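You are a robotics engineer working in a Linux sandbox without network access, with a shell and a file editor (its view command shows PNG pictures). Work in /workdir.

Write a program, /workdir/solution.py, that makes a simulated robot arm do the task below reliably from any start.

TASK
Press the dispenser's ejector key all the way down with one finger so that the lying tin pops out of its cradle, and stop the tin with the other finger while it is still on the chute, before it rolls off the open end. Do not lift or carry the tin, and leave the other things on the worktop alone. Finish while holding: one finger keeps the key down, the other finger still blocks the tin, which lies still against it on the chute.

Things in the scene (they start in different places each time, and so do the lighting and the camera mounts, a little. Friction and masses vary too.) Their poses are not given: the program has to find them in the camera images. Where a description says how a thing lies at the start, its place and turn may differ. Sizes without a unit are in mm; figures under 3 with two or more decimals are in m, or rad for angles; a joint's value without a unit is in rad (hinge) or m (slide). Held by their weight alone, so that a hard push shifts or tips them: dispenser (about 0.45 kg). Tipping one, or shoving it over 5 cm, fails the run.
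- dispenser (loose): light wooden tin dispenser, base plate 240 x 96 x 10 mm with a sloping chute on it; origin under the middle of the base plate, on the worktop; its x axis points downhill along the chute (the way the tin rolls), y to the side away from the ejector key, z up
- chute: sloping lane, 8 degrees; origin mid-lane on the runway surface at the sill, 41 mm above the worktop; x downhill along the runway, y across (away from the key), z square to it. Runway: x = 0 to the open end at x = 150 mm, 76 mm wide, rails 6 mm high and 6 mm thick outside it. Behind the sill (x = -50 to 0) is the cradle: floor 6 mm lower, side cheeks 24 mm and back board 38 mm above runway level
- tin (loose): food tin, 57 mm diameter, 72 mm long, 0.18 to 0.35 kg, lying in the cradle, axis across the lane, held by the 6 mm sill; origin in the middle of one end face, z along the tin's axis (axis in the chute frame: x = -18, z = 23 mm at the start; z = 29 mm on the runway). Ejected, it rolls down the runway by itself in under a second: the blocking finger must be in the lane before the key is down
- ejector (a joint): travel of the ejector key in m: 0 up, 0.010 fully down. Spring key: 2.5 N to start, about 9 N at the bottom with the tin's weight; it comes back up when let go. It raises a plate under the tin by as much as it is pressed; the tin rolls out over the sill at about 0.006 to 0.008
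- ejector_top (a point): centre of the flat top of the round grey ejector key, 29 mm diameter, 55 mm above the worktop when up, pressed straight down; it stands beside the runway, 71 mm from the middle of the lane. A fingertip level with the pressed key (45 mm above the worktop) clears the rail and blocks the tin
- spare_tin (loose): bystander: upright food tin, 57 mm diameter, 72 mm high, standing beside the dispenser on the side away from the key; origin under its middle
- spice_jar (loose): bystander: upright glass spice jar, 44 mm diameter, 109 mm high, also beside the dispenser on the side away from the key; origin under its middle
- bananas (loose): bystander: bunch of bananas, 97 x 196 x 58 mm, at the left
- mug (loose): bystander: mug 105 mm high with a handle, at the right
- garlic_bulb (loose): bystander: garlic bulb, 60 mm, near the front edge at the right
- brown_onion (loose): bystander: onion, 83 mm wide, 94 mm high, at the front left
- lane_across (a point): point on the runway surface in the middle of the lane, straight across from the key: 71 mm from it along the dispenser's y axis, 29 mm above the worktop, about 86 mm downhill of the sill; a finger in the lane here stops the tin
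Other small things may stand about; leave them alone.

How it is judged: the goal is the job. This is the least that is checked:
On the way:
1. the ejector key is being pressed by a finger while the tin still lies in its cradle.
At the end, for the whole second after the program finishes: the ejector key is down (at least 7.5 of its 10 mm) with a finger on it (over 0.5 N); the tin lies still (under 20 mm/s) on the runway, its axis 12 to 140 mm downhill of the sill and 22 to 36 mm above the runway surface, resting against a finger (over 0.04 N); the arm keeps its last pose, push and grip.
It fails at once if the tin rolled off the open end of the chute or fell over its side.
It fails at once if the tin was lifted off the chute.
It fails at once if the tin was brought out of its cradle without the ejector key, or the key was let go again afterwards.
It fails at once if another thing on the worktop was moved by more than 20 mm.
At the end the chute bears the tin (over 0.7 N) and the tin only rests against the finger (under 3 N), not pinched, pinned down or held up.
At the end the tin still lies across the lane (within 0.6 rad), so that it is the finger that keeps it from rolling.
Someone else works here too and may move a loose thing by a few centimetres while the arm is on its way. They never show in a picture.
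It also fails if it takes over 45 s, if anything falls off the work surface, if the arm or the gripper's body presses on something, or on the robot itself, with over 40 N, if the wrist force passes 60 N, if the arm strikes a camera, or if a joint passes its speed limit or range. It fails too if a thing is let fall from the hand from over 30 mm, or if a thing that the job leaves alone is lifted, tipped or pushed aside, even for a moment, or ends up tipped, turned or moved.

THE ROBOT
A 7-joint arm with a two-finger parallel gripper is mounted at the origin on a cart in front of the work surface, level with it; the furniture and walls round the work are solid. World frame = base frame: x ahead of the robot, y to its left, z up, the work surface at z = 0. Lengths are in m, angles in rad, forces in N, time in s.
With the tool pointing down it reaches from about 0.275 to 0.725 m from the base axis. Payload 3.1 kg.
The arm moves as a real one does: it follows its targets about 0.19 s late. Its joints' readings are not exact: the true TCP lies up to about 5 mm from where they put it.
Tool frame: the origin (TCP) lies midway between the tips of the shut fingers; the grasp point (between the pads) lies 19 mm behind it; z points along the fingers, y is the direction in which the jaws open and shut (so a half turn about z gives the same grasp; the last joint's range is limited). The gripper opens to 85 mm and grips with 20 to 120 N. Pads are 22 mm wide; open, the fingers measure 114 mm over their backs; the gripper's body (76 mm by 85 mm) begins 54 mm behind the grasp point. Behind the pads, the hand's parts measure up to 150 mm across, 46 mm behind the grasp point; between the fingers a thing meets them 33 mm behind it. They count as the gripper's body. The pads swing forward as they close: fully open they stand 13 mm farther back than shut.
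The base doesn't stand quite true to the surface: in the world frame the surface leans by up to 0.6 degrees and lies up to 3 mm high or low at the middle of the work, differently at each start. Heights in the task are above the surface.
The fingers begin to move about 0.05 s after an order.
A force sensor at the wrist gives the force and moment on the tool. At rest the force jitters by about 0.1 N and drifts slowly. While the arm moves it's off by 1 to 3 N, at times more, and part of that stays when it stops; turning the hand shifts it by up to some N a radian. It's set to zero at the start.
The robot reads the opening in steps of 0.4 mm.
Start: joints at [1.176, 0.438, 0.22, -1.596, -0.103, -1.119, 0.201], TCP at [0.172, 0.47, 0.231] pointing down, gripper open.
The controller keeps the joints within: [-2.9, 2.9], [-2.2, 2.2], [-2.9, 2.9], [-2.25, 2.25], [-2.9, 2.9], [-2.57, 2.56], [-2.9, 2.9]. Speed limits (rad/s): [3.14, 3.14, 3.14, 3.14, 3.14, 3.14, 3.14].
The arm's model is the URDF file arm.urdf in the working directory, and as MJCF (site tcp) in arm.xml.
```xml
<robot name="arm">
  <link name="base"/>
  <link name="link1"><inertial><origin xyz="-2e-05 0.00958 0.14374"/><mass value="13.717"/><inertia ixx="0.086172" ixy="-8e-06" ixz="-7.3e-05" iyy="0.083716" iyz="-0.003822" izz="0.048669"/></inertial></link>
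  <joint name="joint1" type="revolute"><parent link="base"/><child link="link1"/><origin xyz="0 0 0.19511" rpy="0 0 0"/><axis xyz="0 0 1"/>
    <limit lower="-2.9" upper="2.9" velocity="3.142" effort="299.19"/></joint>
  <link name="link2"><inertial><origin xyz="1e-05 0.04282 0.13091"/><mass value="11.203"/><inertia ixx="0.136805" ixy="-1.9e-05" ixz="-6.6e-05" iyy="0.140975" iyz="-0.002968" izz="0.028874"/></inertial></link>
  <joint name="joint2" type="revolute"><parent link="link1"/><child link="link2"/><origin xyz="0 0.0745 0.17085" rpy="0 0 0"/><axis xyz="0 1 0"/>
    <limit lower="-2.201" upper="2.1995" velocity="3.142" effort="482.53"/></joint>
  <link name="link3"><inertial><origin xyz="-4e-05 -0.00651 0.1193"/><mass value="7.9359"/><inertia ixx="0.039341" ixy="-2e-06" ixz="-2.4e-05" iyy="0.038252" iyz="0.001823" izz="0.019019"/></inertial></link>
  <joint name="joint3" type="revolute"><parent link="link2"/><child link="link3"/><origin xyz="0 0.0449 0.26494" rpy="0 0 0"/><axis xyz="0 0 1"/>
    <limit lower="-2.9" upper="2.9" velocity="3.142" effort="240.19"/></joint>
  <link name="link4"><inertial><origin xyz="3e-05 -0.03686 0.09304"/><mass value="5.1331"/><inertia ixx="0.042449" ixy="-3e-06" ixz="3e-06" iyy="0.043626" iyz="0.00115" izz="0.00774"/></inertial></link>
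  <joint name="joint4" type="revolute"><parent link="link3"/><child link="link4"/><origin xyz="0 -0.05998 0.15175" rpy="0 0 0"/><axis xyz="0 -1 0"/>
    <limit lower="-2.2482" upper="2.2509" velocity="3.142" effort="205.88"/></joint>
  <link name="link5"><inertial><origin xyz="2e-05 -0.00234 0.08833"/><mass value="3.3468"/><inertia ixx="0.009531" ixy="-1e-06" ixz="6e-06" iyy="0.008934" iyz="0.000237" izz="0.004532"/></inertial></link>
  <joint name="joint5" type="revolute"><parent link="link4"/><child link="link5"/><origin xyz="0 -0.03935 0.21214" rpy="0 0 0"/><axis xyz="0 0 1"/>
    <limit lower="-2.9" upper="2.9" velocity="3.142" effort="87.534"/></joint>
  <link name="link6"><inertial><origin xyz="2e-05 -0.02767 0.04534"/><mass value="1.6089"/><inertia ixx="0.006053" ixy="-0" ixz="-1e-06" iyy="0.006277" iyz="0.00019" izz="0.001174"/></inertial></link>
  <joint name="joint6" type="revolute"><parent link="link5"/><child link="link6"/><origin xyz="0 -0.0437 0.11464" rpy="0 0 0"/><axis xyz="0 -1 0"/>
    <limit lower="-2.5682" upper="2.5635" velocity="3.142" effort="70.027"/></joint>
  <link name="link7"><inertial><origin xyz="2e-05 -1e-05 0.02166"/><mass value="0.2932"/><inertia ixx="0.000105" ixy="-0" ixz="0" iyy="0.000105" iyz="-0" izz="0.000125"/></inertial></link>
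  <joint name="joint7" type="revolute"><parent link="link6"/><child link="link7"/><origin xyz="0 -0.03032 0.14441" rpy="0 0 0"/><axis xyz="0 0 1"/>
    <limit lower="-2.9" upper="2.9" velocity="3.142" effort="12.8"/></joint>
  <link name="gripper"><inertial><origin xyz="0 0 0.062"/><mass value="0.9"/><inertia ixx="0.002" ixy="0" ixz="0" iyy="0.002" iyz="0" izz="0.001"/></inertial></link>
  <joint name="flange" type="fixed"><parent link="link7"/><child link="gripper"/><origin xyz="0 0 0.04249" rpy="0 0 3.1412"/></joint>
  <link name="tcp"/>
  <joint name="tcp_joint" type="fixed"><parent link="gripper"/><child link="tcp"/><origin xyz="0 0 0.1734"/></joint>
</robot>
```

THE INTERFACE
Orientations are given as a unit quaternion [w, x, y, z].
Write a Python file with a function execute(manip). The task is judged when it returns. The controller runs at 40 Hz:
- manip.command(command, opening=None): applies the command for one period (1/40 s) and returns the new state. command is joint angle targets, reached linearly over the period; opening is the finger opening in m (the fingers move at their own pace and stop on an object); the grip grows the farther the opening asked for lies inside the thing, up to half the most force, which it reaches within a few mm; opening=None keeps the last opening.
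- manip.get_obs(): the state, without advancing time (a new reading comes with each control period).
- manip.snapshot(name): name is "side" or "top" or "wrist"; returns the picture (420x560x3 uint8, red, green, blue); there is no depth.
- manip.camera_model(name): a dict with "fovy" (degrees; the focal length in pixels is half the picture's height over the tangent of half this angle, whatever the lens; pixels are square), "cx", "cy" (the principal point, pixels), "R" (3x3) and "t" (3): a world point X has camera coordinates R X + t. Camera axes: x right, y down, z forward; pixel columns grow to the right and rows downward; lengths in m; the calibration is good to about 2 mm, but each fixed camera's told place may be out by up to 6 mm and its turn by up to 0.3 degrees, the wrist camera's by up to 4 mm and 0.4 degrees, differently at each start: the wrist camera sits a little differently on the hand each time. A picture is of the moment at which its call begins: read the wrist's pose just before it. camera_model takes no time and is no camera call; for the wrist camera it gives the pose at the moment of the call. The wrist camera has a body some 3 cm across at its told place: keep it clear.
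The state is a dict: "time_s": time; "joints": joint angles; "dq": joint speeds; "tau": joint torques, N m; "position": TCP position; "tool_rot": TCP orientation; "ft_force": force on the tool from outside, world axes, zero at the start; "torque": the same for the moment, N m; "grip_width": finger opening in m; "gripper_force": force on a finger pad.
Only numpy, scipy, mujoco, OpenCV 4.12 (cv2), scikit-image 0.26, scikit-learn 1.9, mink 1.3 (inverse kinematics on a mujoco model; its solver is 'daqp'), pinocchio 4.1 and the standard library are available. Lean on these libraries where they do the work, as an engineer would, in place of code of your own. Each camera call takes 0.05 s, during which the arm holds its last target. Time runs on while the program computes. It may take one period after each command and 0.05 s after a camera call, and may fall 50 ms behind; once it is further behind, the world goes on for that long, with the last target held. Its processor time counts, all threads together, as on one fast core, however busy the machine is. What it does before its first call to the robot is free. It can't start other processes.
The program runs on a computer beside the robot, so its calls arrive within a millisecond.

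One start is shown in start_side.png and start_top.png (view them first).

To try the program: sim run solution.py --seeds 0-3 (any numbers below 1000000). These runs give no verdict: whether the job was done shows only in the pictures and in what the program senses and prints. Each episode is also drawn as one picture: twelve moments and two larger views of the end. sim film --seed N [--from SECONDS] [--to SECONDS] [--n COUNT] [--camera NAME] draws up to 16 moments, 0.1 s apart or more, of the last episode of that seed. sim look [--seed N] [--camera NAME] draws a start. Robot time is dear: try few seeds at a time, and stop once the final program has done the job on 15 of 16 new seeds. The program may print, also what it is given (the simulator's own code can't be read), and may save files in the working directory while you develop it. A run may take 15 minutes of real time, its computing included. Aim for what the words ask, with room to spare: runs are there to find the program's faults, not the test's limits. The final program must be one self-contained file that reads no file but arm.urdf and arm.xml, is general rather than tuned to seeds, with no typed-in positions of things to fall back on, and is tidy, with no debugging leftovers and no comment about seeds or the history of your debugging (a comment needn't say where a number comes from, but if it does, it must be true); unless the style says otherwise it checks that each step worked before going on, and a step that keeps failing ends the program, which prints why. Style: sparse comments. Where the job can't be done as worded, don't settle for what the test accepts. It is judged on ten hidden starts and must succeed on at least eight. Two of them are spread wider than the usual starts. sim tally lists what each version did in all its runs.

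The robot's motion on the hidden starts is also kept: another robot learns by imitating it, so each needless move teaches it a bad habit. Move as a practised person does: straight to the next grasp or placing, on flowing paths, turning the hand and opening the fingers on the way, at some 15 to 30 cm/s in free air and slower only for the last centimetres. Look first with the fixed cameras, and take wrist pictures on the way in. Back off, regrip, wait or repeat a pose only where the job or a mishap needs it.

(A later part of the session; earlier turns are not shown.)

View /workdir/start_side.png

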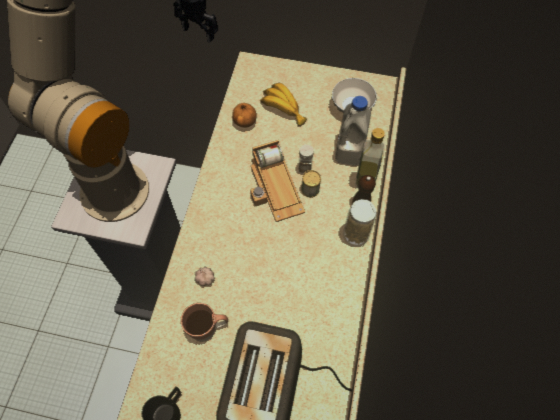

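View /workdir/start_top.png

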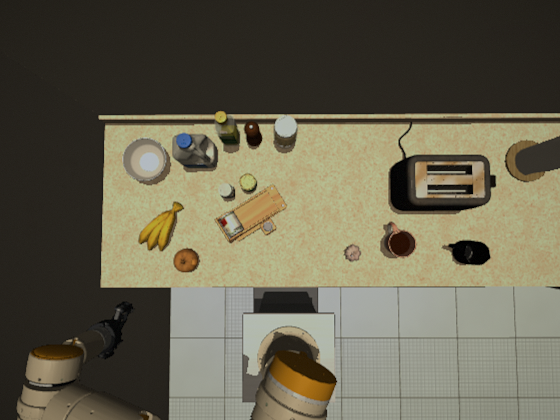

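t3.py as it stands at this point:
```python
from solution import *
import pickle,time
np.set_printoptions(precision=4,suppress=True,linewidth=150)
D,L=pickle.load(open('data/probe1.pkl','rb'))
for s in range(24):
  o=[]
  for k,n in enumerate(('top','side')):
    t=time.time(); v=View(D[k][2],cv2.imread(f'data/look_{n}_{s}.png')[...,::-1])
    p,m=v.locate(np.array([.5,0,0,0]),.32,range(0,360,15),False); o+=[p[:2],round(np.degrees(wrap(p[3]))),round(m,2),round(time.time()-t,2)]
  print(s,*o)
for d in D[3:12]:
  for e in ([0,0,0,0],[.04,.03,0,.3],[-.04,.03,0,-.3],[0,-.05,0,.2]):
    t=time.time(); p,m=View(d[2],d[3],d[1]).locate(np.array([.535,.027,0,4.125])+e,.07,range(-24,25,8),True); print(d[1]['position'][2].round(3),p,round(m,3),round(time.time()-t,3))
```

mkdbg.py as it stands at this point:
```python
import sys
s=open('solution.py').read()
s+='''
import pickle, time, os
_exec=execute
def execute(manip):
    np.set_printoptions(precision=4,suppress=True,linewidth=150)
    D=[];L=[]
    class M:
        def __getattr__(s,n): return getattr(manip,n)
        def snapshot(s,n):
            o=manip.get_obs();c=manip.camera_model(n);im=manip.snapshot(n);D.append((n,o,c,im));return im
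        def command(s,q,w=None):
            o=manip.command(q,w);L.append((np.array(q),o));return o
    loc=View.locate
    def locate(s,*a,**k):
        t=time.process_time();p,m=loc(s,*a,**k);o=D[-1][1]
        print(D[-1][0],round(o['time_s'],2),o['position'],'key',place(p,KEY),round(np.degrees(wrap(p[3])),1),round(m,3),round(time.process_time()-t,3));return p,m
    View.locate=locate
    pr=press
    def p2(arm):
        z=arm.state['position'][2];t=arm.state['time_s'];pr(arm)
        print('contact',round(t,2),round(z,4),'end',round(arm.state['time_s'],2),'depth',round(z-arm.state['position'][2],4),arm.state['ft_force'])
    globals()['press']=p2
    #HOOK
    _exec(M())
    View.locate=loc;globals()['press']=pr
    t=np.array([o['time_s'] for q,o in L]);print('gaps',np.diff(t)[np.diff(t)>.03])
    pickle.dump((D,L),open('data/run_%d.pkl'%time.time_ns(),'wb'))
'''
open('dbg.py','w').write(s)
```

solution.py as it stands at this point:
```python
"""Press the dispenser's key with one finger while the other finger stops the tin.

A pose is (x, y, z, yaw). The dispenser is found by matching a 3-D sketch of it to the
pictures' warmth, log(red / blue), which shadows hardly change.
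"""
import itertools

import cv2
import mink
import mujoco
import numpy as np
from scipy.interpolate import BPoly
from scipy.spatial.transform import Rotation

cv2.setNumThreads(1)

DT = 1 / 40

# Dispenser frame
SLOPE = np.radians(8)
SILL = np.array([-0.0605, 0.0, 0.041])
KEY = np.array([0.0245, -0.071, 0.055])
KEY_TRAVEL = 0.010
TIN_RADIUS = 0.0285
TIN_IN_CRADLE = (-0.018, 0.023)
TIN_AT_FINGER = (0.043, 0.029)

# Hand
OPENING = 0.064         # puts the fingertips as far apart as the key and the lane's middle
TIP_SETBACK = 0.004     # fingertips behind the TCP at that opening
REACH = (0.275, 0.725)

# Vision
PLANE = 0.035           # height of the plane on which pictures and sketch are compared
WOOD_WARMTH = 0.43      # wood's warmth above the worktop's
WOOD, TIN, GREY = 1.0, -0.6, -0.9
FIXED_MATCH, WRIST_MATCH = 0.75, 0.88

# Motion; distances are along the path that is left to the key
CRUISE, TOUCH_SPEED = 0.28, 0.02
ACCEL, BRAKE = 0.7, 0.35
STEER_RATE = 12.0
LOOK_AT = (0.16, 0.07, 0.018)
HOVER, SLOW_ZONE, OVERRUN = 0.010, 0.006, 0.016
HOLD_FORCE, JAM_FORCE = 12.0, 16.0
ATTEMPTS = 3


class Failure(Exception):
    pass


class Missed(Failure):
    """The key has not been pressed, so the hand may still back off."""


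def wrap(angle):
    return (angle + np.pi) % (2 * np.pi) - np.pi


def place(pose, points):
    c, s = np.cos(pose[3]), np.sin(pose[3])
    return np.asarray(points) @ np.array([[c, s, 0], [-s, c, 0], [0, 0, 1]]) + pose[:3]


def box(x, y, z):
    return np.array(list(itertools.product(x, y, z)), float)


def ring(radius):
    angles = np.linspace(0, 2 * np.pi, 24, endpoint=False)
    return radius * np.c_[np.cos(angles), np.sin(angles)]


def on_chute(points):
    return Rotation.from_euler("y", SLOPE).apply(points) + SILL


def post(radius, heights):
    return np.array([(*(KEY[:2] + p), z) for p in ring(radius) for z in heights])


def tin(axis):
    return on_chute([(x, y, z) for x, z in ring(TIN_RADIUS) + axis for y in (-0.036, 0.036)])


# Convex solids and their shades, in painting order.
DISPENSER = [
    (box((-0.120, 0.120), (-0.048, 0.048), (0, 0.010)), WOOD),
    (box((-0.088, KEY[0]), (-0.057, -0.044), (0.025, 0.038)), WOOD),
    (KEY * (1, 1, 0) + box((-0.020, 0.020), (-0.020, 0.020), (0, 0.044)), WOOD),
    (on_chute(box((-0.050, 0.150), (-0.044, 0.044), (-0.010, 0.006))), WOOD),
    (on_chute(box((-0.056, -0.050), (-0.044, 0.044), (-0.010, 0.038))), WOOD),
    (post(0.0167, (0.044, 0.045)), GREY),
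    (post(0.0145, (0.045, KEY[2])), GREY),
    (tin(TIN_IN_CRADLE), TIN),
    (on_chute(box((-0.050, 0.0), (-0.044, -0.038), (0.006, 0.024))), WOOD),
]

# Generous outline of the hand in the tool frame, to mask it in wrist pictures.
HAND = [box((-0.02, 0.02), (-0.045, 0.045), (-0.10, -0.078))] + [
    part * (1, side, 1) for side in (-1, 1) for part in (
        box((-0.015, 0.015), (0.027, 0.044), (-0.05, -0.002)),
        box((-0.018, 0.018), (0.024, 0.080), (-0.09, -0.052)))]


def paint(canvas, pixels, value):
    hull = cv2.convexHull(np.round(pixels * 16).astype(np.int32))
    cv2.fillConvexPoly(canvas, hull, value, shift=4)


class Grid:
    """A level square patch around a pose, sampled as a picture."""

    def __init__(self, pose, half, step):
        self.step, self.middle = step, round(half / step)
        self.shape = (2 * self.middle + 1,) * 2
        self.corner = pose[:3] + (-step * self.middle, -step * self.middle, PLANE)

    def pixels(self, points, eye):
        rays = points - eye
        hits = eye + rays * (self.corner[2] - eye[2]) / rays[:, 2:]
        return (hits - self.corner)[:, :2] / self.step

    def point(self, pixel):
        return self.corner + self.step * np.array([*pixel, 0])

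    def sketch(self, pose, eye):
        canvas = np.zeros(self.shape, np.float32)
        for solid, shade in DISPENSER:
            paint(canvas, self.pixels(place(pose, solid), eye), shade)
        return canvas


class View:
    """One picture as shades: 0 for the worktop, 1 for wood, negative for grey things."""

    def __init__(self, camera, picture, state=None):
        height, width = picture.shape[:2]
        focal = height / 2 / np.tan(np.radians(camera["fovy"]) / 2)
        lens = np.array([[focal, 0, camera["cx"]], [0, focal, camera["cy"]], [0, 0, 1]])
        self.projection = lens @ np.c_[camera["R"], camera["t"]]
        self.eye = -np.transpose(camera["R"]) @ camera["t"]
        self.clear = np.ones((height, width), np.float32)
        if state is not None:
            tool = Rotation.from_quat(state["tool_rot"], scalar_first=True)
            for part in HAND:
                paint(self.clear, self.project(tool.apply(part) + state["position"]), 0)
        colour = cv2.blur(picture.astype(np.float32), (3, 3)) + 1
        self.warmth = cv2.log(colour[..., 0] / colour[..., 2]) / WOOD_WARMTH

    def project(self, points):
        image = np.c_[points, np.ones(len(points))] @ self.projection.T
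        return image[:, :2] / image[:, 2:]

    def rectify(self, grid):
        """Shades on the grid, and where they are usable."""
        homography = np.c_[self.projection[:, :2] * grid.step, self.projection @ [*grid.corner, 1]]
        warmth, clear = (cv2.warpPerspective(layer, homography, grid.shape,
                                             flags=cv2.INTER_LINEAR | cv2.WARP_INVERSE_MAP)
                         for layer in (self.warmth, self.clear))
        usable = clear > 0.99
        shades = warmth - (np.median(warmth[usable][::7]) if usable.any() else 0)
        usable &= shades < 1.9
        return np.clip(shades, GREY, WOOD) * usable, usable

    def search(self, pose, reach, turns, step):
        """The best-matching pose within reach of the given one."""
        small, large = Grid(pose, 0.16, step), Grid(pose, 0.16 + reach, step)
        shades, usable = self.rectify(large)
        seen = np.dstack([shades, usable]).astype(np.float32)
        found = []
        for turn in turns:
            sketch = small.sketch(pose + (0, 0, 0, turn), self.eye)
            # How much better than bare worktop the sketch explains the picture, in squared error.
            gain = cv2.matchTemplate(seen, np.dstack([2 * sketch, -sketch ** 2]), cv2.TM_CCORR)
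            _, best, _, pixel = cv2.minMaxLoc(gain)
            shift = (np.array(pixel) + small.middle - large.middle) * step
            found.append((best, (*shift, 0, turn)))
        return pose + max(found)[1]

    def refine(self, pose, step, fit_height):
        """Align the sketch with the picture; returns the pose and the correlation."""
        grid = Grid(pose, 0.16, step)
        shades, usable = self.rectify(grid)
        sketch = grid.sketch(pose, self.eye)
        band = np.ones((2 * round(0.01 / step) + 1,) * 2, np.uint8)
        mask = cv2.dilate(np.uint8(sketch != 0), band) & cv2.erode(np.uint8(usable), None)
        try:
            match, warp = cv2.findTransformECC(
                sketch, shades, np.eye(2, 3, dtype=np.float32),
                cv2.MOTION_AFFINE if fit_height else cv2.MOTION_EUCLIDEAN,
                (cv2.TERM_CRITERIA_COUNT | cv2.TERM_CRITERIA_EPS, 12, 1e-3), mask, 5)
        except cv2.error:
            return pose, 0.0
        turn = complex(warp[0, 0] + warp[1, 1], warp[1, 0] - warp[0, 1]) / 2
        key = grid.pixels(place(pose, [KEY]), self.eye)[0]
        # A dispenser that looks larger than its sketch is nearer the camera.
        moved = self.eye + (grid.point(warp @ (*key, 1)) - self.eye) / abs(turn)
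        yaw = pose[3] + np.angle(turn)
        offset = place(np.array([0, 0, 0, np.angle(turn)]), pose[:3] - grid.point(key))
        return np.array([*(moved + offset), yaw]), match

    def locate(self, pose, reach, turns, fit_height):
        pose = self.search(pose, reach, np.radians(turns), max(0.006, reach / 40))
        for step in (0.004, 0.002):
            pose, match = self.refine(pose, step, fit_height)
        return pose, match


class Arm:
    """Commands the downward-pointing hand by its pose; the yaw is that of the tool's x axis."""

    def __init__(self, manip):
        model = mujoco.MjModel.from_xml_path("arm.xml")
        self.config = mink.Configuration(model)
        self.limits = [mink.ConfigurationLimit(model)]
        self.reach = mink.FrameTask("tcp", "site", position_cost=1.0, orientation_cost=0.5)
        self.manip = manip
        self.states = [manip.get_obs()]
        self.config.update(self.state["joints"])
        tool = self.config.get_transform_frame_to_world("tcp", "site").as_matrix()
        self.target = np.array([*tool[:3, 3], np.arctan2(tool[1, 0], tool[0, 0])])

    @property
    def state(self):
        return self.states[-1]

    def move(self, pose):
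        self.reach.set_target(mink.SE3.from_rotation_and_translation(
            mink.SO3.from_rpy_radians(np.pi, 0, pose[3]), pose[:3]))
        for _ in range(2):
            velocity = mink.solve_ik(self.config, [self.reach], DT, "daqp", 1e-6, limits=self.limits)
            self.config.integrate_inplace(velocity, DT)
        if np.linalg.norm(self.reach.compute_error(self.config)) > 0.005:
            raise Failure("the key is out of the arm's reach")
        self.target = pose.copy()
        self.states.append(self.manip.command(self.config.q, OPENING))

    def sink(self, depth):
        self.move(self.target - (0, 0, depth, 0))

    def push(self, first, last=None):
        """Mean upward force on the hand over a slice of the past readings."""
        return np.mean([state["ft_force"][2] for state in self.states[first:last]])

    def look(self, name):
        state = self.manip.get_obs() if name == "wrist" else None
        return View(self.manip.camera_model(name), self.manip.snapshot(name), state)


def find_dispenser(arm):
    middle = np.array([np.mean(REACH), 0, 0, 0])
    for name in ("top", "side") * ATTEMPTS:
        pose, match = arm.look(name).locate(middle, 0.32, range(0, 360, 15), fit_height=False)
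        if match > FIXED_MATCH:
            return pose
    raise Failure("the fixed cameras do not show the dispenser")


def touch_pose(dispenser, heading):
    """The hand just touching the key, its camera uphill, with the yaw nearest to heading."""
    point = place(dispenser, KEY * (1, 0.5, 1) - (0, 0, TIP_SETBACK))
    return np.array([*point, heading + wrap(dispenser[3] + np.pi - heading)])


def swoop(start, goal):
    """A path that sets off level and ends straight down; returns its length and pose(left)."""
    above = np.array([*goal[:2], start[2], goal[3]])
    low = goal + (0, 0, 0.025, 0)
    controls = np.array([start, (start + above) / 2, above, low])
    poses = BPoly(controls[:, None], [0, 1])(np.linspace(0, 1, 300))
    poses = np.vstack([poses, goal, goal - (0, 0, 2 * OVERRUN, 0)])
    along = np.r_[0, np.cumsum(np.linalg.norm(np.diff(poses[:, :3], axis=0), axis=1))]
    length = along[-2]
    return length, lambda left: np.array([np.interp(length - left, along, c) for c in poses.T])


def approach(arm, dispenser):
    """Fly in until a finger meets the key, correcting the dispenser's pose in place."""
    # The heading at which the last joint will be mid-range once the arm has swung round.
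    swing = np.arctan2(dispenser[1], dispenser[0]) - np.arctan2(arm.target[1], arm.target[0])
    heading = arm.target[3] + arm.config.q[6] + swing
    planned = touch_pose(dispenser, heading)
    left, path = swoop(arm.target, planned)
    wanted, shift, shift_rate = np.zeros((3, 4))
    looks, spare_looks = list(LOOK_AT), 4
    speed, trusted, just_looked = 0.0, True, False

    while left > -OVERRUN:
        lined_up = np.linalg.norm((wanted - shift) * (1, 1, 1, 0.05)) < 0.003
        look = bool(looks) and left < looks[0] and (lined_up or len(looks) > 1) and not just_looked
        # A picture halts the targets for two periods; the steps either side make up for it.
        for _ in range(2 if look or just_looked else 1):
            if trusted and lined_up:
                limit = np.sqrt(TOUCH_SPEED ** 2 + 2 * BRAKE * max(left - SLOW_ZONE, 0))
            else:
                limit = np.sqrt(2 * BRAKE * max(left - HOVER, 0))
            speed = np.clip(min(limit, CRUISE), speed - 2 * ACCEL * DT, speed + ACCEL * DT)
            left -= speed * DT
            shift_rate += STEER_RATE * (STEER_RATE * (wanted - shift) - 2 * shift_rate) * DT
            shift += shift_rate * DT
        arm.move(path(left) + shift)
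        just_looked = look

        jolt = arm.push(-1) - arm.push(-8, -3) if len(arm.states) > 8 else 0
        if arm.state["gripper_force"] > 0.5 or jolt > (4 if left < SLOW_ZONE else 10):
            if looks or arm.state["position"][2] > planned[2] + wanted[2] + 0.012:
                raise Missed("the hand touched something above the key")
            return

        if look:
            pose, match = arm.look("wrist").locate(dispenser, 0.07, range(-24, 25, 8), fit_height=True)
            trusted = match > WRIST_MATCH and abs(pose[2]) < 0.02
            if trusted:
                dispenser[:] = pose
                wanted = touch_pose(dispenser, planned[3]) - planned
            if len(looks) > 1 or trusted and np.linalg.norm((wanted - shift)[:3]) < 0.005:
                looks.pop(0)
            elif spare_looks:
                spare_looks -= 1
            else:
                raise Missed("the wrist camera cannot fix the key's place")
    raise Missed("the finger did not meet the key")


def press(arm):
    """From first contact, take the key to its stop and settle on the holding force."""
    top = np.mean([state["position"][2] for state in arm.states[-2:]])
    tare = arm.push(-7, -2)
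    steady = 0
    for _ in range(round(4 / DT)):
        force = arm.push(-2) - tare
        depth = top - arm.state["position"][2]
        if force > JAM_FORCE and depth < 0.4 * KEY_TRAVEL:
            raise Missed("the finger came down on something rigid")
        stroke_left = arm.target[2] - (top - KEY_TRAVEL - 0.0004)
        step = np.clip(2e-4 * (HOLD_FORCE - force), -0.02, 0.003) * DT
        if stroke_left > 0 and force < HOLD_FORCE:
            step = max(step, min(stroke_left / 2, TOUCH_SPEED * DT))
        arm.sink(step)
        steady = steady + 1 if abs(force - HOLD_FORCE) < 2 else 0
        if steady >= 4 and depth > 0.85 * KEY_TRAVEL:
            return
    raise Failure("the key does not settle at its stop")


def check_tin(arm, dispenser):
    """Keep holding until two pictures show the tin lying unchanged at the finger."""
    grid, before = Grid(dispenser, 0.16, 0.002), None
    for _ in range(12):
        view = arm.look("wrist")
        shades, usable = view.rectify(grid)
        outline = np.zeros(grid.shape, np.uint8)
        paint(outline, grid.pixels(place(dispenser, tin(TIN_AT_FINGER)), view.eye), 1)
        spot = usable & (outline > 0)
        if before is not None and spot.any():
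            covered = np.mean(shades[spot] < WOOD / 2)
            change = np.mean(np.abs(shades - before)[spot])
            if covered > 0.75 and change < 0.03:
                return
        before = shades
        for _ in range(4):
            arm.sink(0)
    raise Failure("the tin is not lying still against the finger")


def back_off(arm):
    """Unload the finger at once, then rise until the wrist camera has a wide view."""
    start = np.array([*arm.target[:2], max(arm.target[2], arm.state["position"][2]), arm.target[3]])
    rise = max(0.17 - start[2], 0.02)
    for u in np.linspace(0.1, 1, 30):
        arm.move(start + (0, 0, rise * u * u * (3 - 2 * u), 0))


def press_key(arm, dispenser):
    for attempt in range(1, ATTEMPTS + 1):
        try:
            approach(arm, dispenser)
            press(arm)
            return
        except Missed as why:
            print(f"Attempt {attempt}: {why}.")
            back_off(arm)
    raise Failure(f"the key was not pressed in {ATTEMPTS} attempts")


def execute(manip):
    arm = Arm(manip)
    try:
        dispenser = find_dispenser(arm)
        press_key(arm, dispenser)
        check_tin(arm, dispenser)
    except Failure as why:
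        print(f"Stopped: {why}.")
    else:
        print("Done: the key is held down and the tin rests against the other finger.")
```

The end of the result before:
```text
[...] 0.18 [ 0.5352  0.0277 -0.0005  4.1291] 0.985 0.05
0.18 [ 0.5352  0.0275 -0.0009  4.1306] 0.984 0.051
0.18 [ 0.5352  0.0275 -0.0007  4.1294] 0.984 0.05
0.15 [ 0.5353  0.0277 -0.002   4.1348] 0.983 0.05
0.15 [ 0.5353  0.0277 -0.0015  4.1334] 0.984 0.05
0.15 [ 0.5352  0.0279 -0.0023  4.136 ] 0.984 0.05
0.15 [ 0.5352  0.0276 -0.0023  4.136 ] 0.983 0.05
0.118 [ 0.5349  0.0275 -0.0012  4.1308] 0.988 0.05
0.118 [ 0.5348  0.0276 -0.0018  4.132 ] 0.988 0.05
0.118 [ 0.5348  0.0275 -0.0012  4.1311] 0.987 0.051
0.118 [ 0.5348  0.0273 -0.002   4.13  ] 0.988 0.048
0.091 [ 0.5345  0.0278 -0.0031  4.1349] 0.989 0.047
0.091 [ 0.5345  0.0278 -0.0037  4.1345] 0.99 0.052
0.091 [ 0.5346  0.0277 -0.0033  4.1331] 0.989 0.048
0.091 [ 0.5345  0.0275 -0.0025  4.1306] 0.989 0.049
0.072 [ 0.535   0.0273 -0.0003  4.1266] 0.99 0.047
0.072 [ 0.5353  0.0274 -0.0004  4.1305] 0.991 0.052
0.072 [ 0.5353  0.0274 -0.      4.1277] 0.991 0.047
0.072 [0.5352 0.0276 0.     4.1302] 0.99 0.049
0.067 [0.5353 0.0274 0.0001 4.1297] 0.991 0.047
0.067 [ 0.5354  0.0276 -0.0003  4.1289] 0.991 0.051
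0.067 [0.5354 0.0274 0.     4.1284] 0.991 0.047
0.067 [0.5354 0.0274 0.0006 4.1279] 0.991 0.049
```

```bash
cd /workdir; sim run dbg.py --seeds 6,8,11,22 --film
```

```text
seed 6: ran (6.76 s, 0.08 s of it while the program computed)
  peaks (forces smoothed over 0.04 s; joint_speed as a share of its limit): {'wrist_N': 12.03, 'joint_speed': 0.29}
  printed:
    top 0.0 [0.1705 0.4688 0.2275] key [ 0.4447 -0.1765  0.055 ] -98.2 0.858 0.163
    wrist 2.66 [ 0.4266 -0.0721  0.1888] key [ 0.4422 -0.1807  0.0495] -97.9 0.954 0.04
    wrist 3.01 [ 0.462  -0.1506  0.1426] key [ 0.4421 -0.1777  0.0513] -98.5 0.944 0.052
    wrist 3.33 [ 0.4743 -0.1815  0.0856] key [ 0.4415 -0.1773  0.0512] -98.3 0.95 0.048
    contact 3.86 0.0504 end 5.26 depth 0.01 [-0.9908  0.6071 11.0308]
    Done: the key is held down and the tin rests against the other finger.
    gaps [0.075 0.075 0.075 0.075]
seed 8: ran (5.47 s, 0.07 s of it while the program computed)
  peaks (forces smoothed over 0.04 s; joint_speed as a share of its limit): {'wrist_N': 11.57, 'joint_speed': 0.37}
  printed:
    top 0.0 [0.1698 0.466  0.2258] key [0.4477 0.1302 0.055 ] -70.0 0.881 0.172
    wrist 1.72 [0.4031 0.2198 0.1979] key [0.4486 0.1228 0.045 ] -69.8 0.928 0.04
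    wrist 2.07 [0.4604 0.1579 0.1434] key [0.4471 0.1256 0.0456] -70.1 0.941 0.06
    wrist 2.39 [0.4791 0.1407 0.0807] key [0.4457 0.1248 0.0448] -69.5 0.953 0.048
    contact 2.79 0.0474 end 3.97 depth 0.0097 [ 1.1611 -2.4211 10.3811]
    Done: the key is held down and the tin rests against the other finger.
    gaps [0.075 0.075 0.075 0.075]
seed 11: ran (5.68 s, 0.06 s of it while the program computed)
  peaks (forces smoothed over 0.04 s; joint_speed as a share of its limit): {'wrist_N': 12.96, 'joint_speed': 0.19}
  printed:
    top 0.0 [0.171  0.4697 0.2311] key [0.4113 0.1134 0.055 ] -122.5 0.957 0.155
    wrist 1.76 [0.3783 0.1818 0.2037] key [0.4195 0.1052 0.0475] -122.3 0.974 0.048
    wrist 2.11 [0.4298 0.1119 0.1492] key [0.4193 0.1056 0.0425] -122.4 0.985 0.049
    wrist 2.46 [0.4513 0.0861 0.0817] key [0.4179 0.1077 0.0442] -122.3 0.984 0.044
    contact 2.93 0.0446 end 4.18 depth 0.0101 [ 0.508  -3.6069 11.6855]
    Done: the key is held down and the tin rests against the other finger.
    gaps [0.075 0.075 0.075 0.075]
seed 22: ran (6.24 s, 0.07 s of it while the program computed)
  peaks (forces smoothed over 0.04 s; joint_speed as a share of its limit): {'wrist_N': 11.38, 'joint_speed': 0.34}
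  printed:
    top 0.0 [0.171  0.4697 0.2311] key [ 0.4325 -0.215   0.055 ] -79.6 0.88 0.172
    wrist 2.72 [ 0.4186 -0.0975  0.1912] key [ 0.4343 -0.2235  0.0394] -78.9 0.937 0.056
    wrist 3.07 [ 0.454  -0.1795  0.1392] key [ 0.4327 -0.2183  0.0445] -79.2 0.957 0.052
    wrist 3.39 [ 0.4661 -0.2112  0.0802] key [ 0.4321 -0.2189  0.0452] -78.9 0.972 0.056
    contact 3.82 0.0471 end 4.74 depth 0.0095 [ 0.7131  0.8751 10.6692]
    Done: the key is held down and the tin rests against the other finger.
    gaps [0.075 0.075 0.075 0.075]
seed 6 drawn, picture: /workdir/pics/film_6_6.png
seed 8 drawn, picture: /workdir/pics/film_6_8.png
seed 11 drawn, picture: /workdir/pics/film_6_11.png
seed 22 drawn, picture: /workdir/pics/film_6_22.png
4 run
```

View /workdir/pics/film_6_8.png

```bash
cd /workdir; cat > show.py <<'E'
import sys,glob,pickle,numpy as np,cv2
n=int(sys.argv[1]); F=sorted(glob.glob('data/run_*'))[-n:]
rows=[];plots=[]
for f in F:
    D,L=pickle.load(open(f,'rb')); W=[d[3][...,::-1] for d in D if d[0]=='wrist']
    rows.append(np.hstack([cv2.resize(w,(420,315)) for w in (W[0],W[2],W[-1])]))
    t=np.array([o['time_s'] for q,o in L]);p=np.array([o['position'] for q,o in L]);fz=np.array([o['ft_force'][2] for q,o in L]);g=np.array([o['gripper_force'] for q,o in L])
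    v=np.linalg.norm(np.diff(p,axis=0),axis=1)/np.diff(t)
    im=np.full((315,560,3),255,np.uint8)
    for k in range(0,315,50): cv2.line(im,(0,300-k),(560,300-k),(220,)*3)
    for tt,y,c in ((t[1:],v*800,(255,0,0)),(t,fz*10+50,(0,0,255)),(t,g*20+50,(0,160,0))):
        cv2.polylines(im,[np.int32(np.c_[tt*80,300-y])],False,c)
    rows[-1]=np.hstack([rows[-1],im])
cv2.imwrite('m.png',np.vstack(rows))
E
python show.py 4
```

View /workdir/m.png

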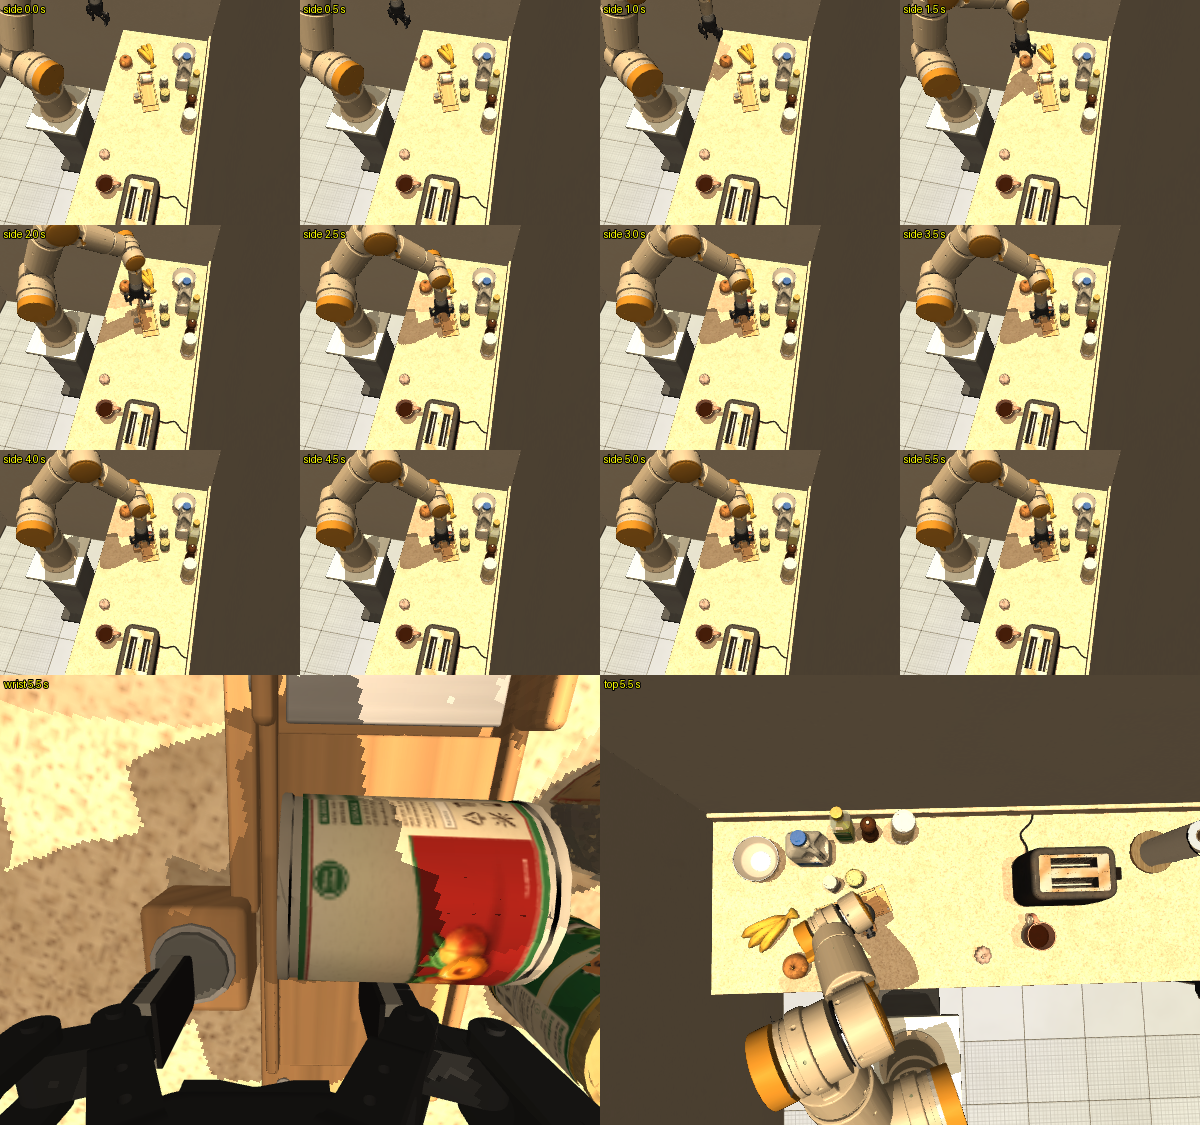

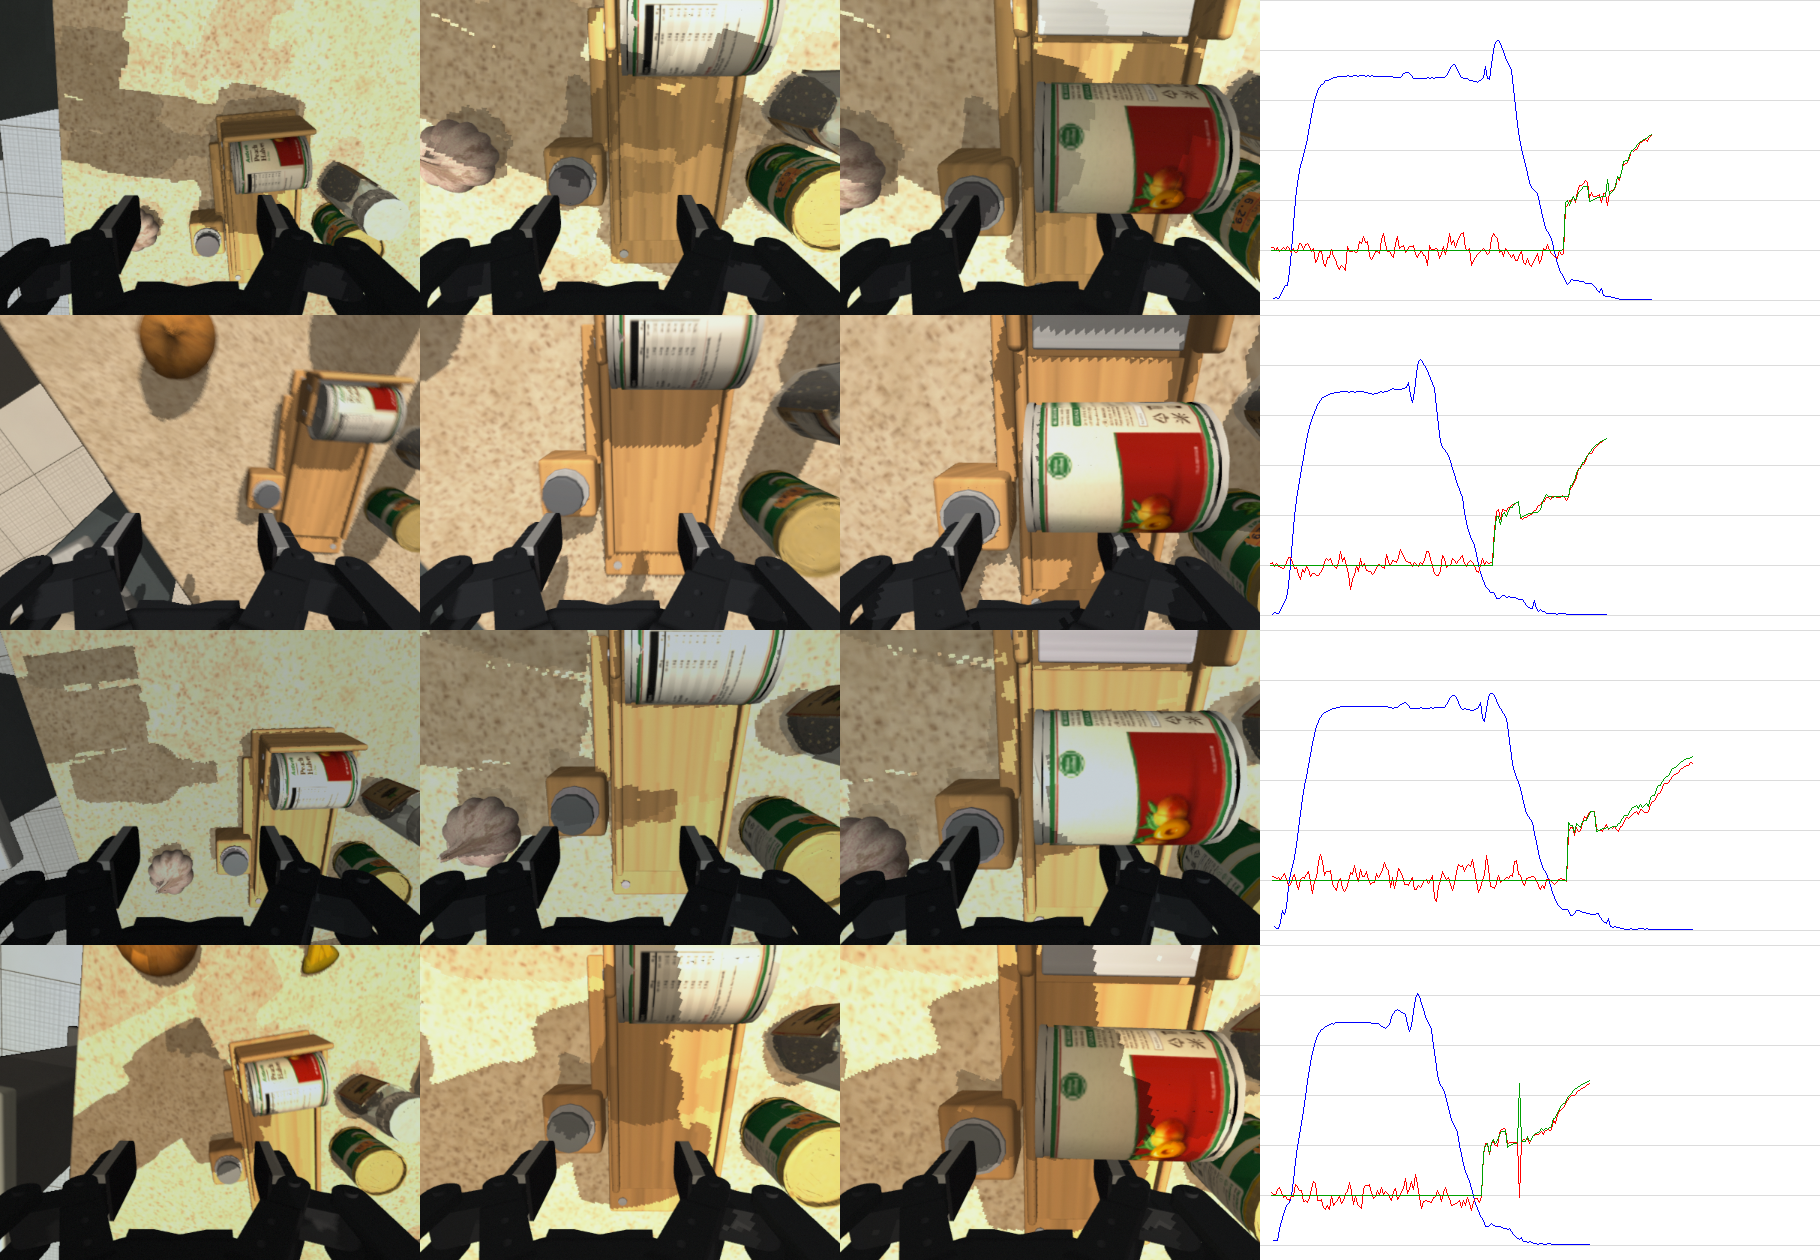

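```bash
cd /workdir; python - <<'E'
s=open('solution.py').read()
s=s.replace("LOOK_AT = (0.16, 0.07, 0.018)","LOOK_AT = (0.16, 0.08, 0.024)")
s=s.replace("HOVER, SLOW_ZONE, OVERRUN = 0.010, 0.006, 0.016","HOVER, SLOW_ZONE, OVERRUN = 0.016, 0.009, 0.014")
s=s.replace("wanted[2] + 0.012:","wanted[2] + HOVER:")
s=s.replace("KEY_TRAVEL - 0.0004","KEY_TRAVEL - 0.0006")
s=s.replace("FIXED_MATCH, WRIST_MATCH = 0.75, 0.88","FIXED_MATCH, WRIST_MATCH = 0.72, 0.86")
s=s.replace("reach / 40","reach / 50").replace("middle, 0.32,","middle, 0.4,").replace("abs(pose[2]) < 0.02","abs(pose[2]) < 0.025")
open('solution.py','w').write(s)
E
python t3.py | head -24 | awk '{printf "%s | ", $0; if (NR%2==0) print ""}'
python mkdbg.py
mk(){ python - "$@" <<'E'
import sys
n,dx,dy,da,out=sys.argv[1:]
s=open('dbg.py').read().replace("    #HOOK",f'''    def cm(s,n):
        c=dict(manip.camera_model(n))
        if len(D)<{n}:
            Q=Rotation.from_euler('z',{da}).as_matrix(); o=np.array([.5,0,0])
            c['t']=c['t']+c['R']@(o-Q@o+[{dx},{dy},0]); c['R']=c['R']@Q
        return c
    M.camera_model=cm''')
open(out,'w').write(s)
E
}
mk 3 0.03 -0.025 0.2 late.py; mk 4 0.0 -0.029 0 unseen.py
sim run late.py --seeds 3; sim run unseen.py --seeds 3; python show.py 2
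```

View /workdir/m.png

```text
0 [0.5407 0.0336] -124 0.96 0.25 [0.5308 0.0394] -122 0.89 0.24 | 1 [0.5819 0.085 ] -57 0.96 0.25 [0.5511 0.074 ] -62 0.94 0.24 | 
2 [0.5544 0.0481] -116 0.94 0.24 [0.5118 0.0116] -116 0.85 0.24 | 3 [0.5613 0.0166] -83 0.95 0.24 [ 0.5216 -0.0048] -85 0.93 0.24 | 
4 [0.4872 0.0714] -117 0.91 0.24 [0.4752 0.0524] -119 0.82 0.22 | 5 [0.5648 0.0967] -104 0.84 0.2 [0.549  0.0586] -105 0.81 0.2 | 
6 [ 0.5363 -0.1367] -99 0.84 0.2 [ 0.5057 -0.1727] -98 0.87 0.19 | 7 [0.5351 0.0205] -108 0.94 0.19 [ 0.4979 -0.0182] -110 0.86 0.2 | 
8 [0.5093 0.1985] -68 0.87 0.19 [0.4754 0.1795] -71 0.84 0.19 | 9 [ 0.509  -0.0843] -72 0.9 0.26 [ 0.4656 -0.0935] -73 0.87 0.27 | 
10 [ 0.5022 -0.0998] -113 0.86 0.23 [ 0.4628 -0.1474] -117 0.86 0.2 | 11 [0.4837 0.1075] -123 0.96 0.18 [0.4851 0.0665] -122 0.84 0.19 | 
12 [0.5477 0.1171] -113 0.9 0.19 [0.5096 0.0812] -111 0.85 0.19 | 13 [0.5677 0.0758] -105 0.93 0.2 [0.5105 0.0514] -105 0.9 0.25 | 
14 [0.4731 0.0522] -64 0.96 0.24 [0.4565 0.0457] -70 0.95 0.23 | 15 [0.521  0.0832] -120 0.86 0.24 [0.4842 0.0652] -120 0.78 0.25 | 
16 [ 0.5831 -0.0401] -100 0.9 0.23 [ 0.559  -0.0455] -104 0.88 0.23 | 17 [ 0.5901 -0.1301] -97 0.9 0.25 [ 0.5555 -0.1494] -100 0.91 0.24 | 
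18 [ 0.5878 -0.0279] -118 0.94 0.23 [ 0.5605 -0.0415] -117 0.87 0.24 | 19 [0.5193 0.2097] -119 0.88 0.23 [0.5039 0.1836] -120 0.86 0.23 | 
20 [ 0.5944 -0.058 ] -87 0.93 0.23 [ 0.5486 -0.1056] -87 0.91 0.22 | 21 [ 0.4899 -0.0597] -120 0.86 0.21 [ 0.4963 -0.1153] -119 0.89 0.22 | 
22 [ 0.4925 -0.1618] -80 0.85 0.22 [ 0.4986 -0.1908] -81 0.83 0.23 | 23 [0.5543 0.1115] -118 0.95 0.22 [0.5416 0.0773] -120 0.88 0.18 | 
seed 3: ran (6.41 s, 0.11 s of it while the program computed)
  peaks (forces smoothed over 0.04 s; joint_speed as a share of its limit): {'wrist_N': 14.15, 'joint_speed': 0.27}
  printed:
    top 0.0 [0.1707 0.4687 0.2274] key [0.442  0.0077 0.055 ] -95.5 0.957 0.199
    wrist 2.13 [0.4155 0.0981 0.1943] key [ 0.4733 -0.0051 -0.0233] -92.5 0.642 0.072
    wrist 2.43 [0.4548 0.0372 0.1559] key [0.4377 0.008  0.0395] -95.8 0.663 0.072
    wrist 2.81 [0.4772 0.0062 0.0949] key [ 0.4701 -0.0276  0.0472] -84.5 0.978 0.052
    wrist 3.23 [ 0.496  -0.0158  0.0618] key [ 0.4694 -0.0262  0.0492] -84.7 0.988 0.052
    contact 4.06 0.0445 end 4.91 depth 0.0098 [-4.8107 -1.1072 11.602 ]
    Done: the key is held down and the tin rests against the other finger.
    gaps [0.075 0.075 0.075 0.075 0.075]
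seed 3 drawn, picture: /workdir/pics/film_7_3.png
1 run
seed 3: ran (6.38 s, 0.16 s of it while the program computed)
  peaks (forces smoothed over 0.04 s; joint_speed as a share of its limit): {'wrist_N': 15.05, 'joint_speed': 0.3}
  printed:
    top 0.0 [0.1707 0.4687 0.2274] key [0.4716 0.0002 0.055 ] -84.1 0.956 0.208
    wrist 2.23 [0.4384 0.0969 0.1939] key [0.4751 0.0003 0.0418] -75.1 0.362 0.096
    wrist 2.53 [0.4816 0.0377 0.1566] key [ 0.4681 -0.0078  0.026 ] -81.8 0.698 0.104
    wrist 2.91 [0.5049 0.0058 0.095 ] key [ 0.4671 -0.0181  0.0028] -83.6 0.796 0.1
    wrist 3.01 [0.5081 0.005  0.0836] key [ 0.4697 -0.0263  0.0483] -84.4 0.972 0.06
    wrist 3.38 [ 0.5061 -0.0125  0.0638] key [ 0.4694 -0.0264  0.0473] -83.9 0.98 0.048
    contact 4.11 0.0445 end 4.88 depth 0.0099 [-2.0922  3.6255 13.4695]
    Done: the key is held down and the tin rests against the other finger.
    gaps [0.075 0.075 0.075 0.075 0.075 0.075]
seed 3 drawn, picture: /workdir/pics/film_8_3.png
1 run
```

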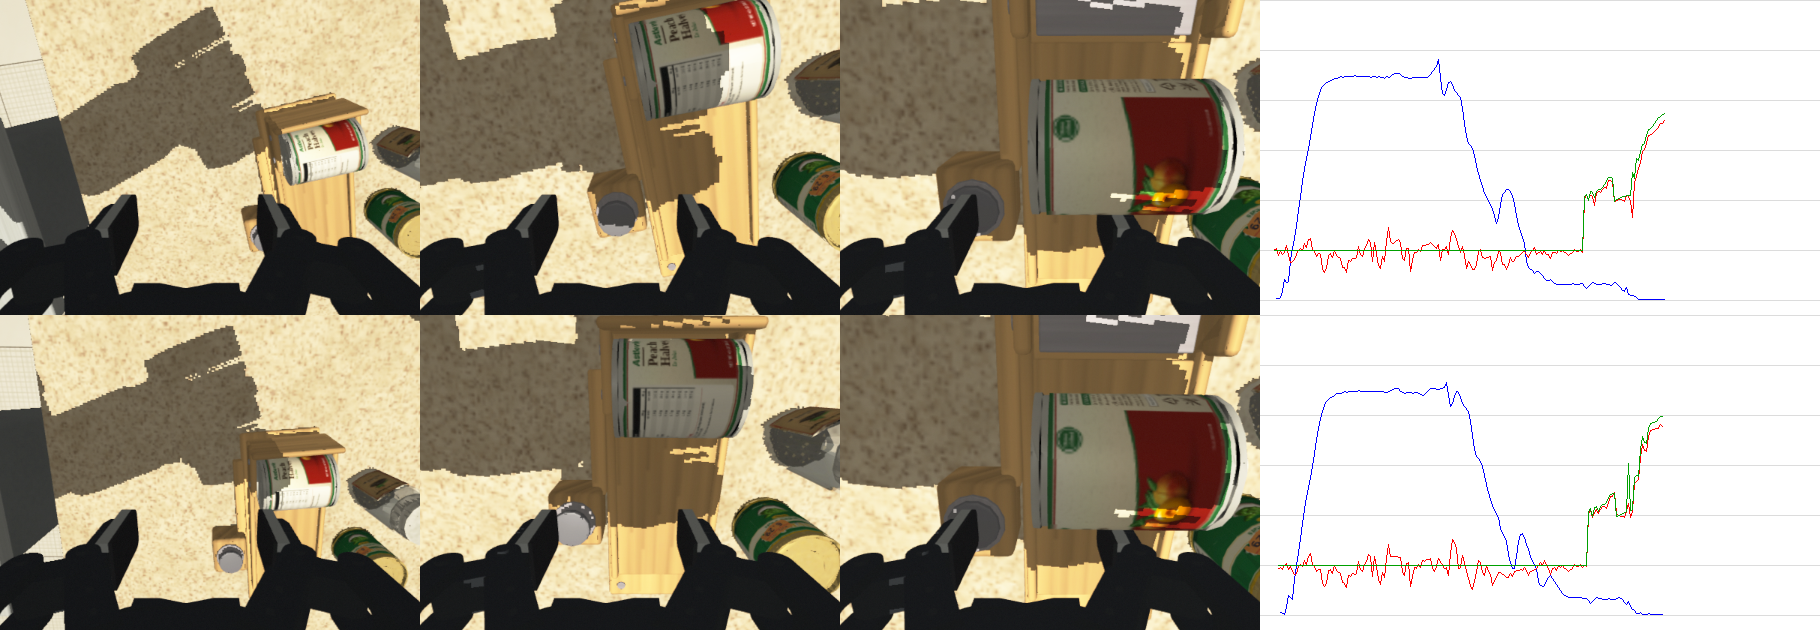

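```bash
cd /workdir; sed -i 's/KEY_TRAVEL - 0.0006/KEY_TRAVEL - 0.0005/' solution.py; python mkdbg.py; cat > t4.py <<'E'
from solution import *
import pickle,glob
np.set_printoptions(precision=4,suppress=True,linewidth=150)
rng=np.random.default_rng(0)
for f in sorted(glob.glob('data/run_*')):
    D,L=pickle.load(open(f,'rb'))
    p,m=View(D[0][2],D[0][3]).locate(np.array([.5,0,0,0]),.4,range(0,360,15),False)
    out=[]
    for d in D[1:4]:
        v=View(d[2],d[3],d[1]); R=[]
        for k in range(8):
            a=rng.uniform(0,7); q,m=v.locate(p+[.05*np.cos(a),.05*np.sin(a),0,rng.uniform(-.35,.35)],.07,range(-24,25,8),True); R.append([*place(q,KEY),m])
        R=np.array(R); out+=[R[:,3].min().round(2),(np.ptp(R[:,:3],axis=0)*1000).round(1)]
    print(*out)
E
python t4.py
python - <<'E'
s=open('/workdir/dbg.py').read().replace("    #HOOK",'''    def l2(s,*a,**k):
        p,m=locate(s,*a,**k)
        if len(D)<=4: p=p+[0,0.029,0,0]
        return p,m
    View.locate=l2''')
open('/workdir/unseen.py','w').write(s)
E
sim run unseen.py --seeds 3; python show.py 1
```

View /workdir/m.png

```text
0.92 [0.2 1.2 2.1] 0.96 [0.2 0.5 0.9] 0.97 [0.2 0.4 0.9]
0.97 [0.6 1.  1.8] 0.98 [0.1 0.2 0.5] 0.98 [0.5 0.3 1.2]
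0.95 [0.2 0.6 1.1] 0.94 [0.2 0.2 0.5] 0.95 [0.3 0.4 1.4]
0.93 [0.2 0.2 0.5] 0.94 [0.3 0.4 1.3] 0.94 [0.5 0.4 2. ]
0.96 [1.2 1.1 1.7] 0.98 [0.3 0.2 0.4] 0.98 [0.3 0.5 0.7]
0.96 [0.5 0.9 1.1] 0.97 [0.3 0.2 0.7] 0.98 [0.3 0.7 1.4]
seed 3: ran (8.87 s, 0.17 s of it while the program computed)
  peaks (forces smoothed over 0.04 s; joint_speed as a share of its limit): {'wrist_N': 12.84, 'joint_speed': 0.34}
  printed:
    top 0.0 [0.1707 0.4687 0.2274] key [ 0.4716 -0.0287  0.055 ] -84.1 0.955 0.228
    wrist 2.18 [0.4384 0.097  0.1939] key [ 0.4702 -0.0305  0.0449] -84.2 0.965 0.048
    wrist 2.48 [0.4813 0.037  0.1525] key [ 0.4701 -0.0273  0.048 ] -84.8 0.974 0.04
    wrist 2.83 [0.5027 0.0061 0.0881] key [ 0.4694 -0.027   0.0476] -84.4 0.977 0.072
    Attempt 1: the finger did not meet the key.
    wrist 4.93 [0.5034 0.0052 0.1516] key [ 0.4699 -0.027   0.0469] -84.2 0.973 0.056
    wrist 5.31 [ 0.5089 -0.0106  0.1507] key [ 0.4697 -0.0272  0.0455] -83.9 0.975 0.056
    wrist 5.63 [ 0.5063 -0.0197  0.0885] key [ 0.4695 -0.0273  0.0454] -83.5 0.977 0.06
    contact 6.31 0.0447 end 7.31 depth 0.01 [-1.4673  1.6178 11.1592]
    Done: the key is held down and the tin rests against the other finger.
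    gaps [0.075 0.075 0.075 0.075 0.075 0.075 0.075]
seed 3 drawn, picture: /workdir/pics/film_9_3.png
1 run
```

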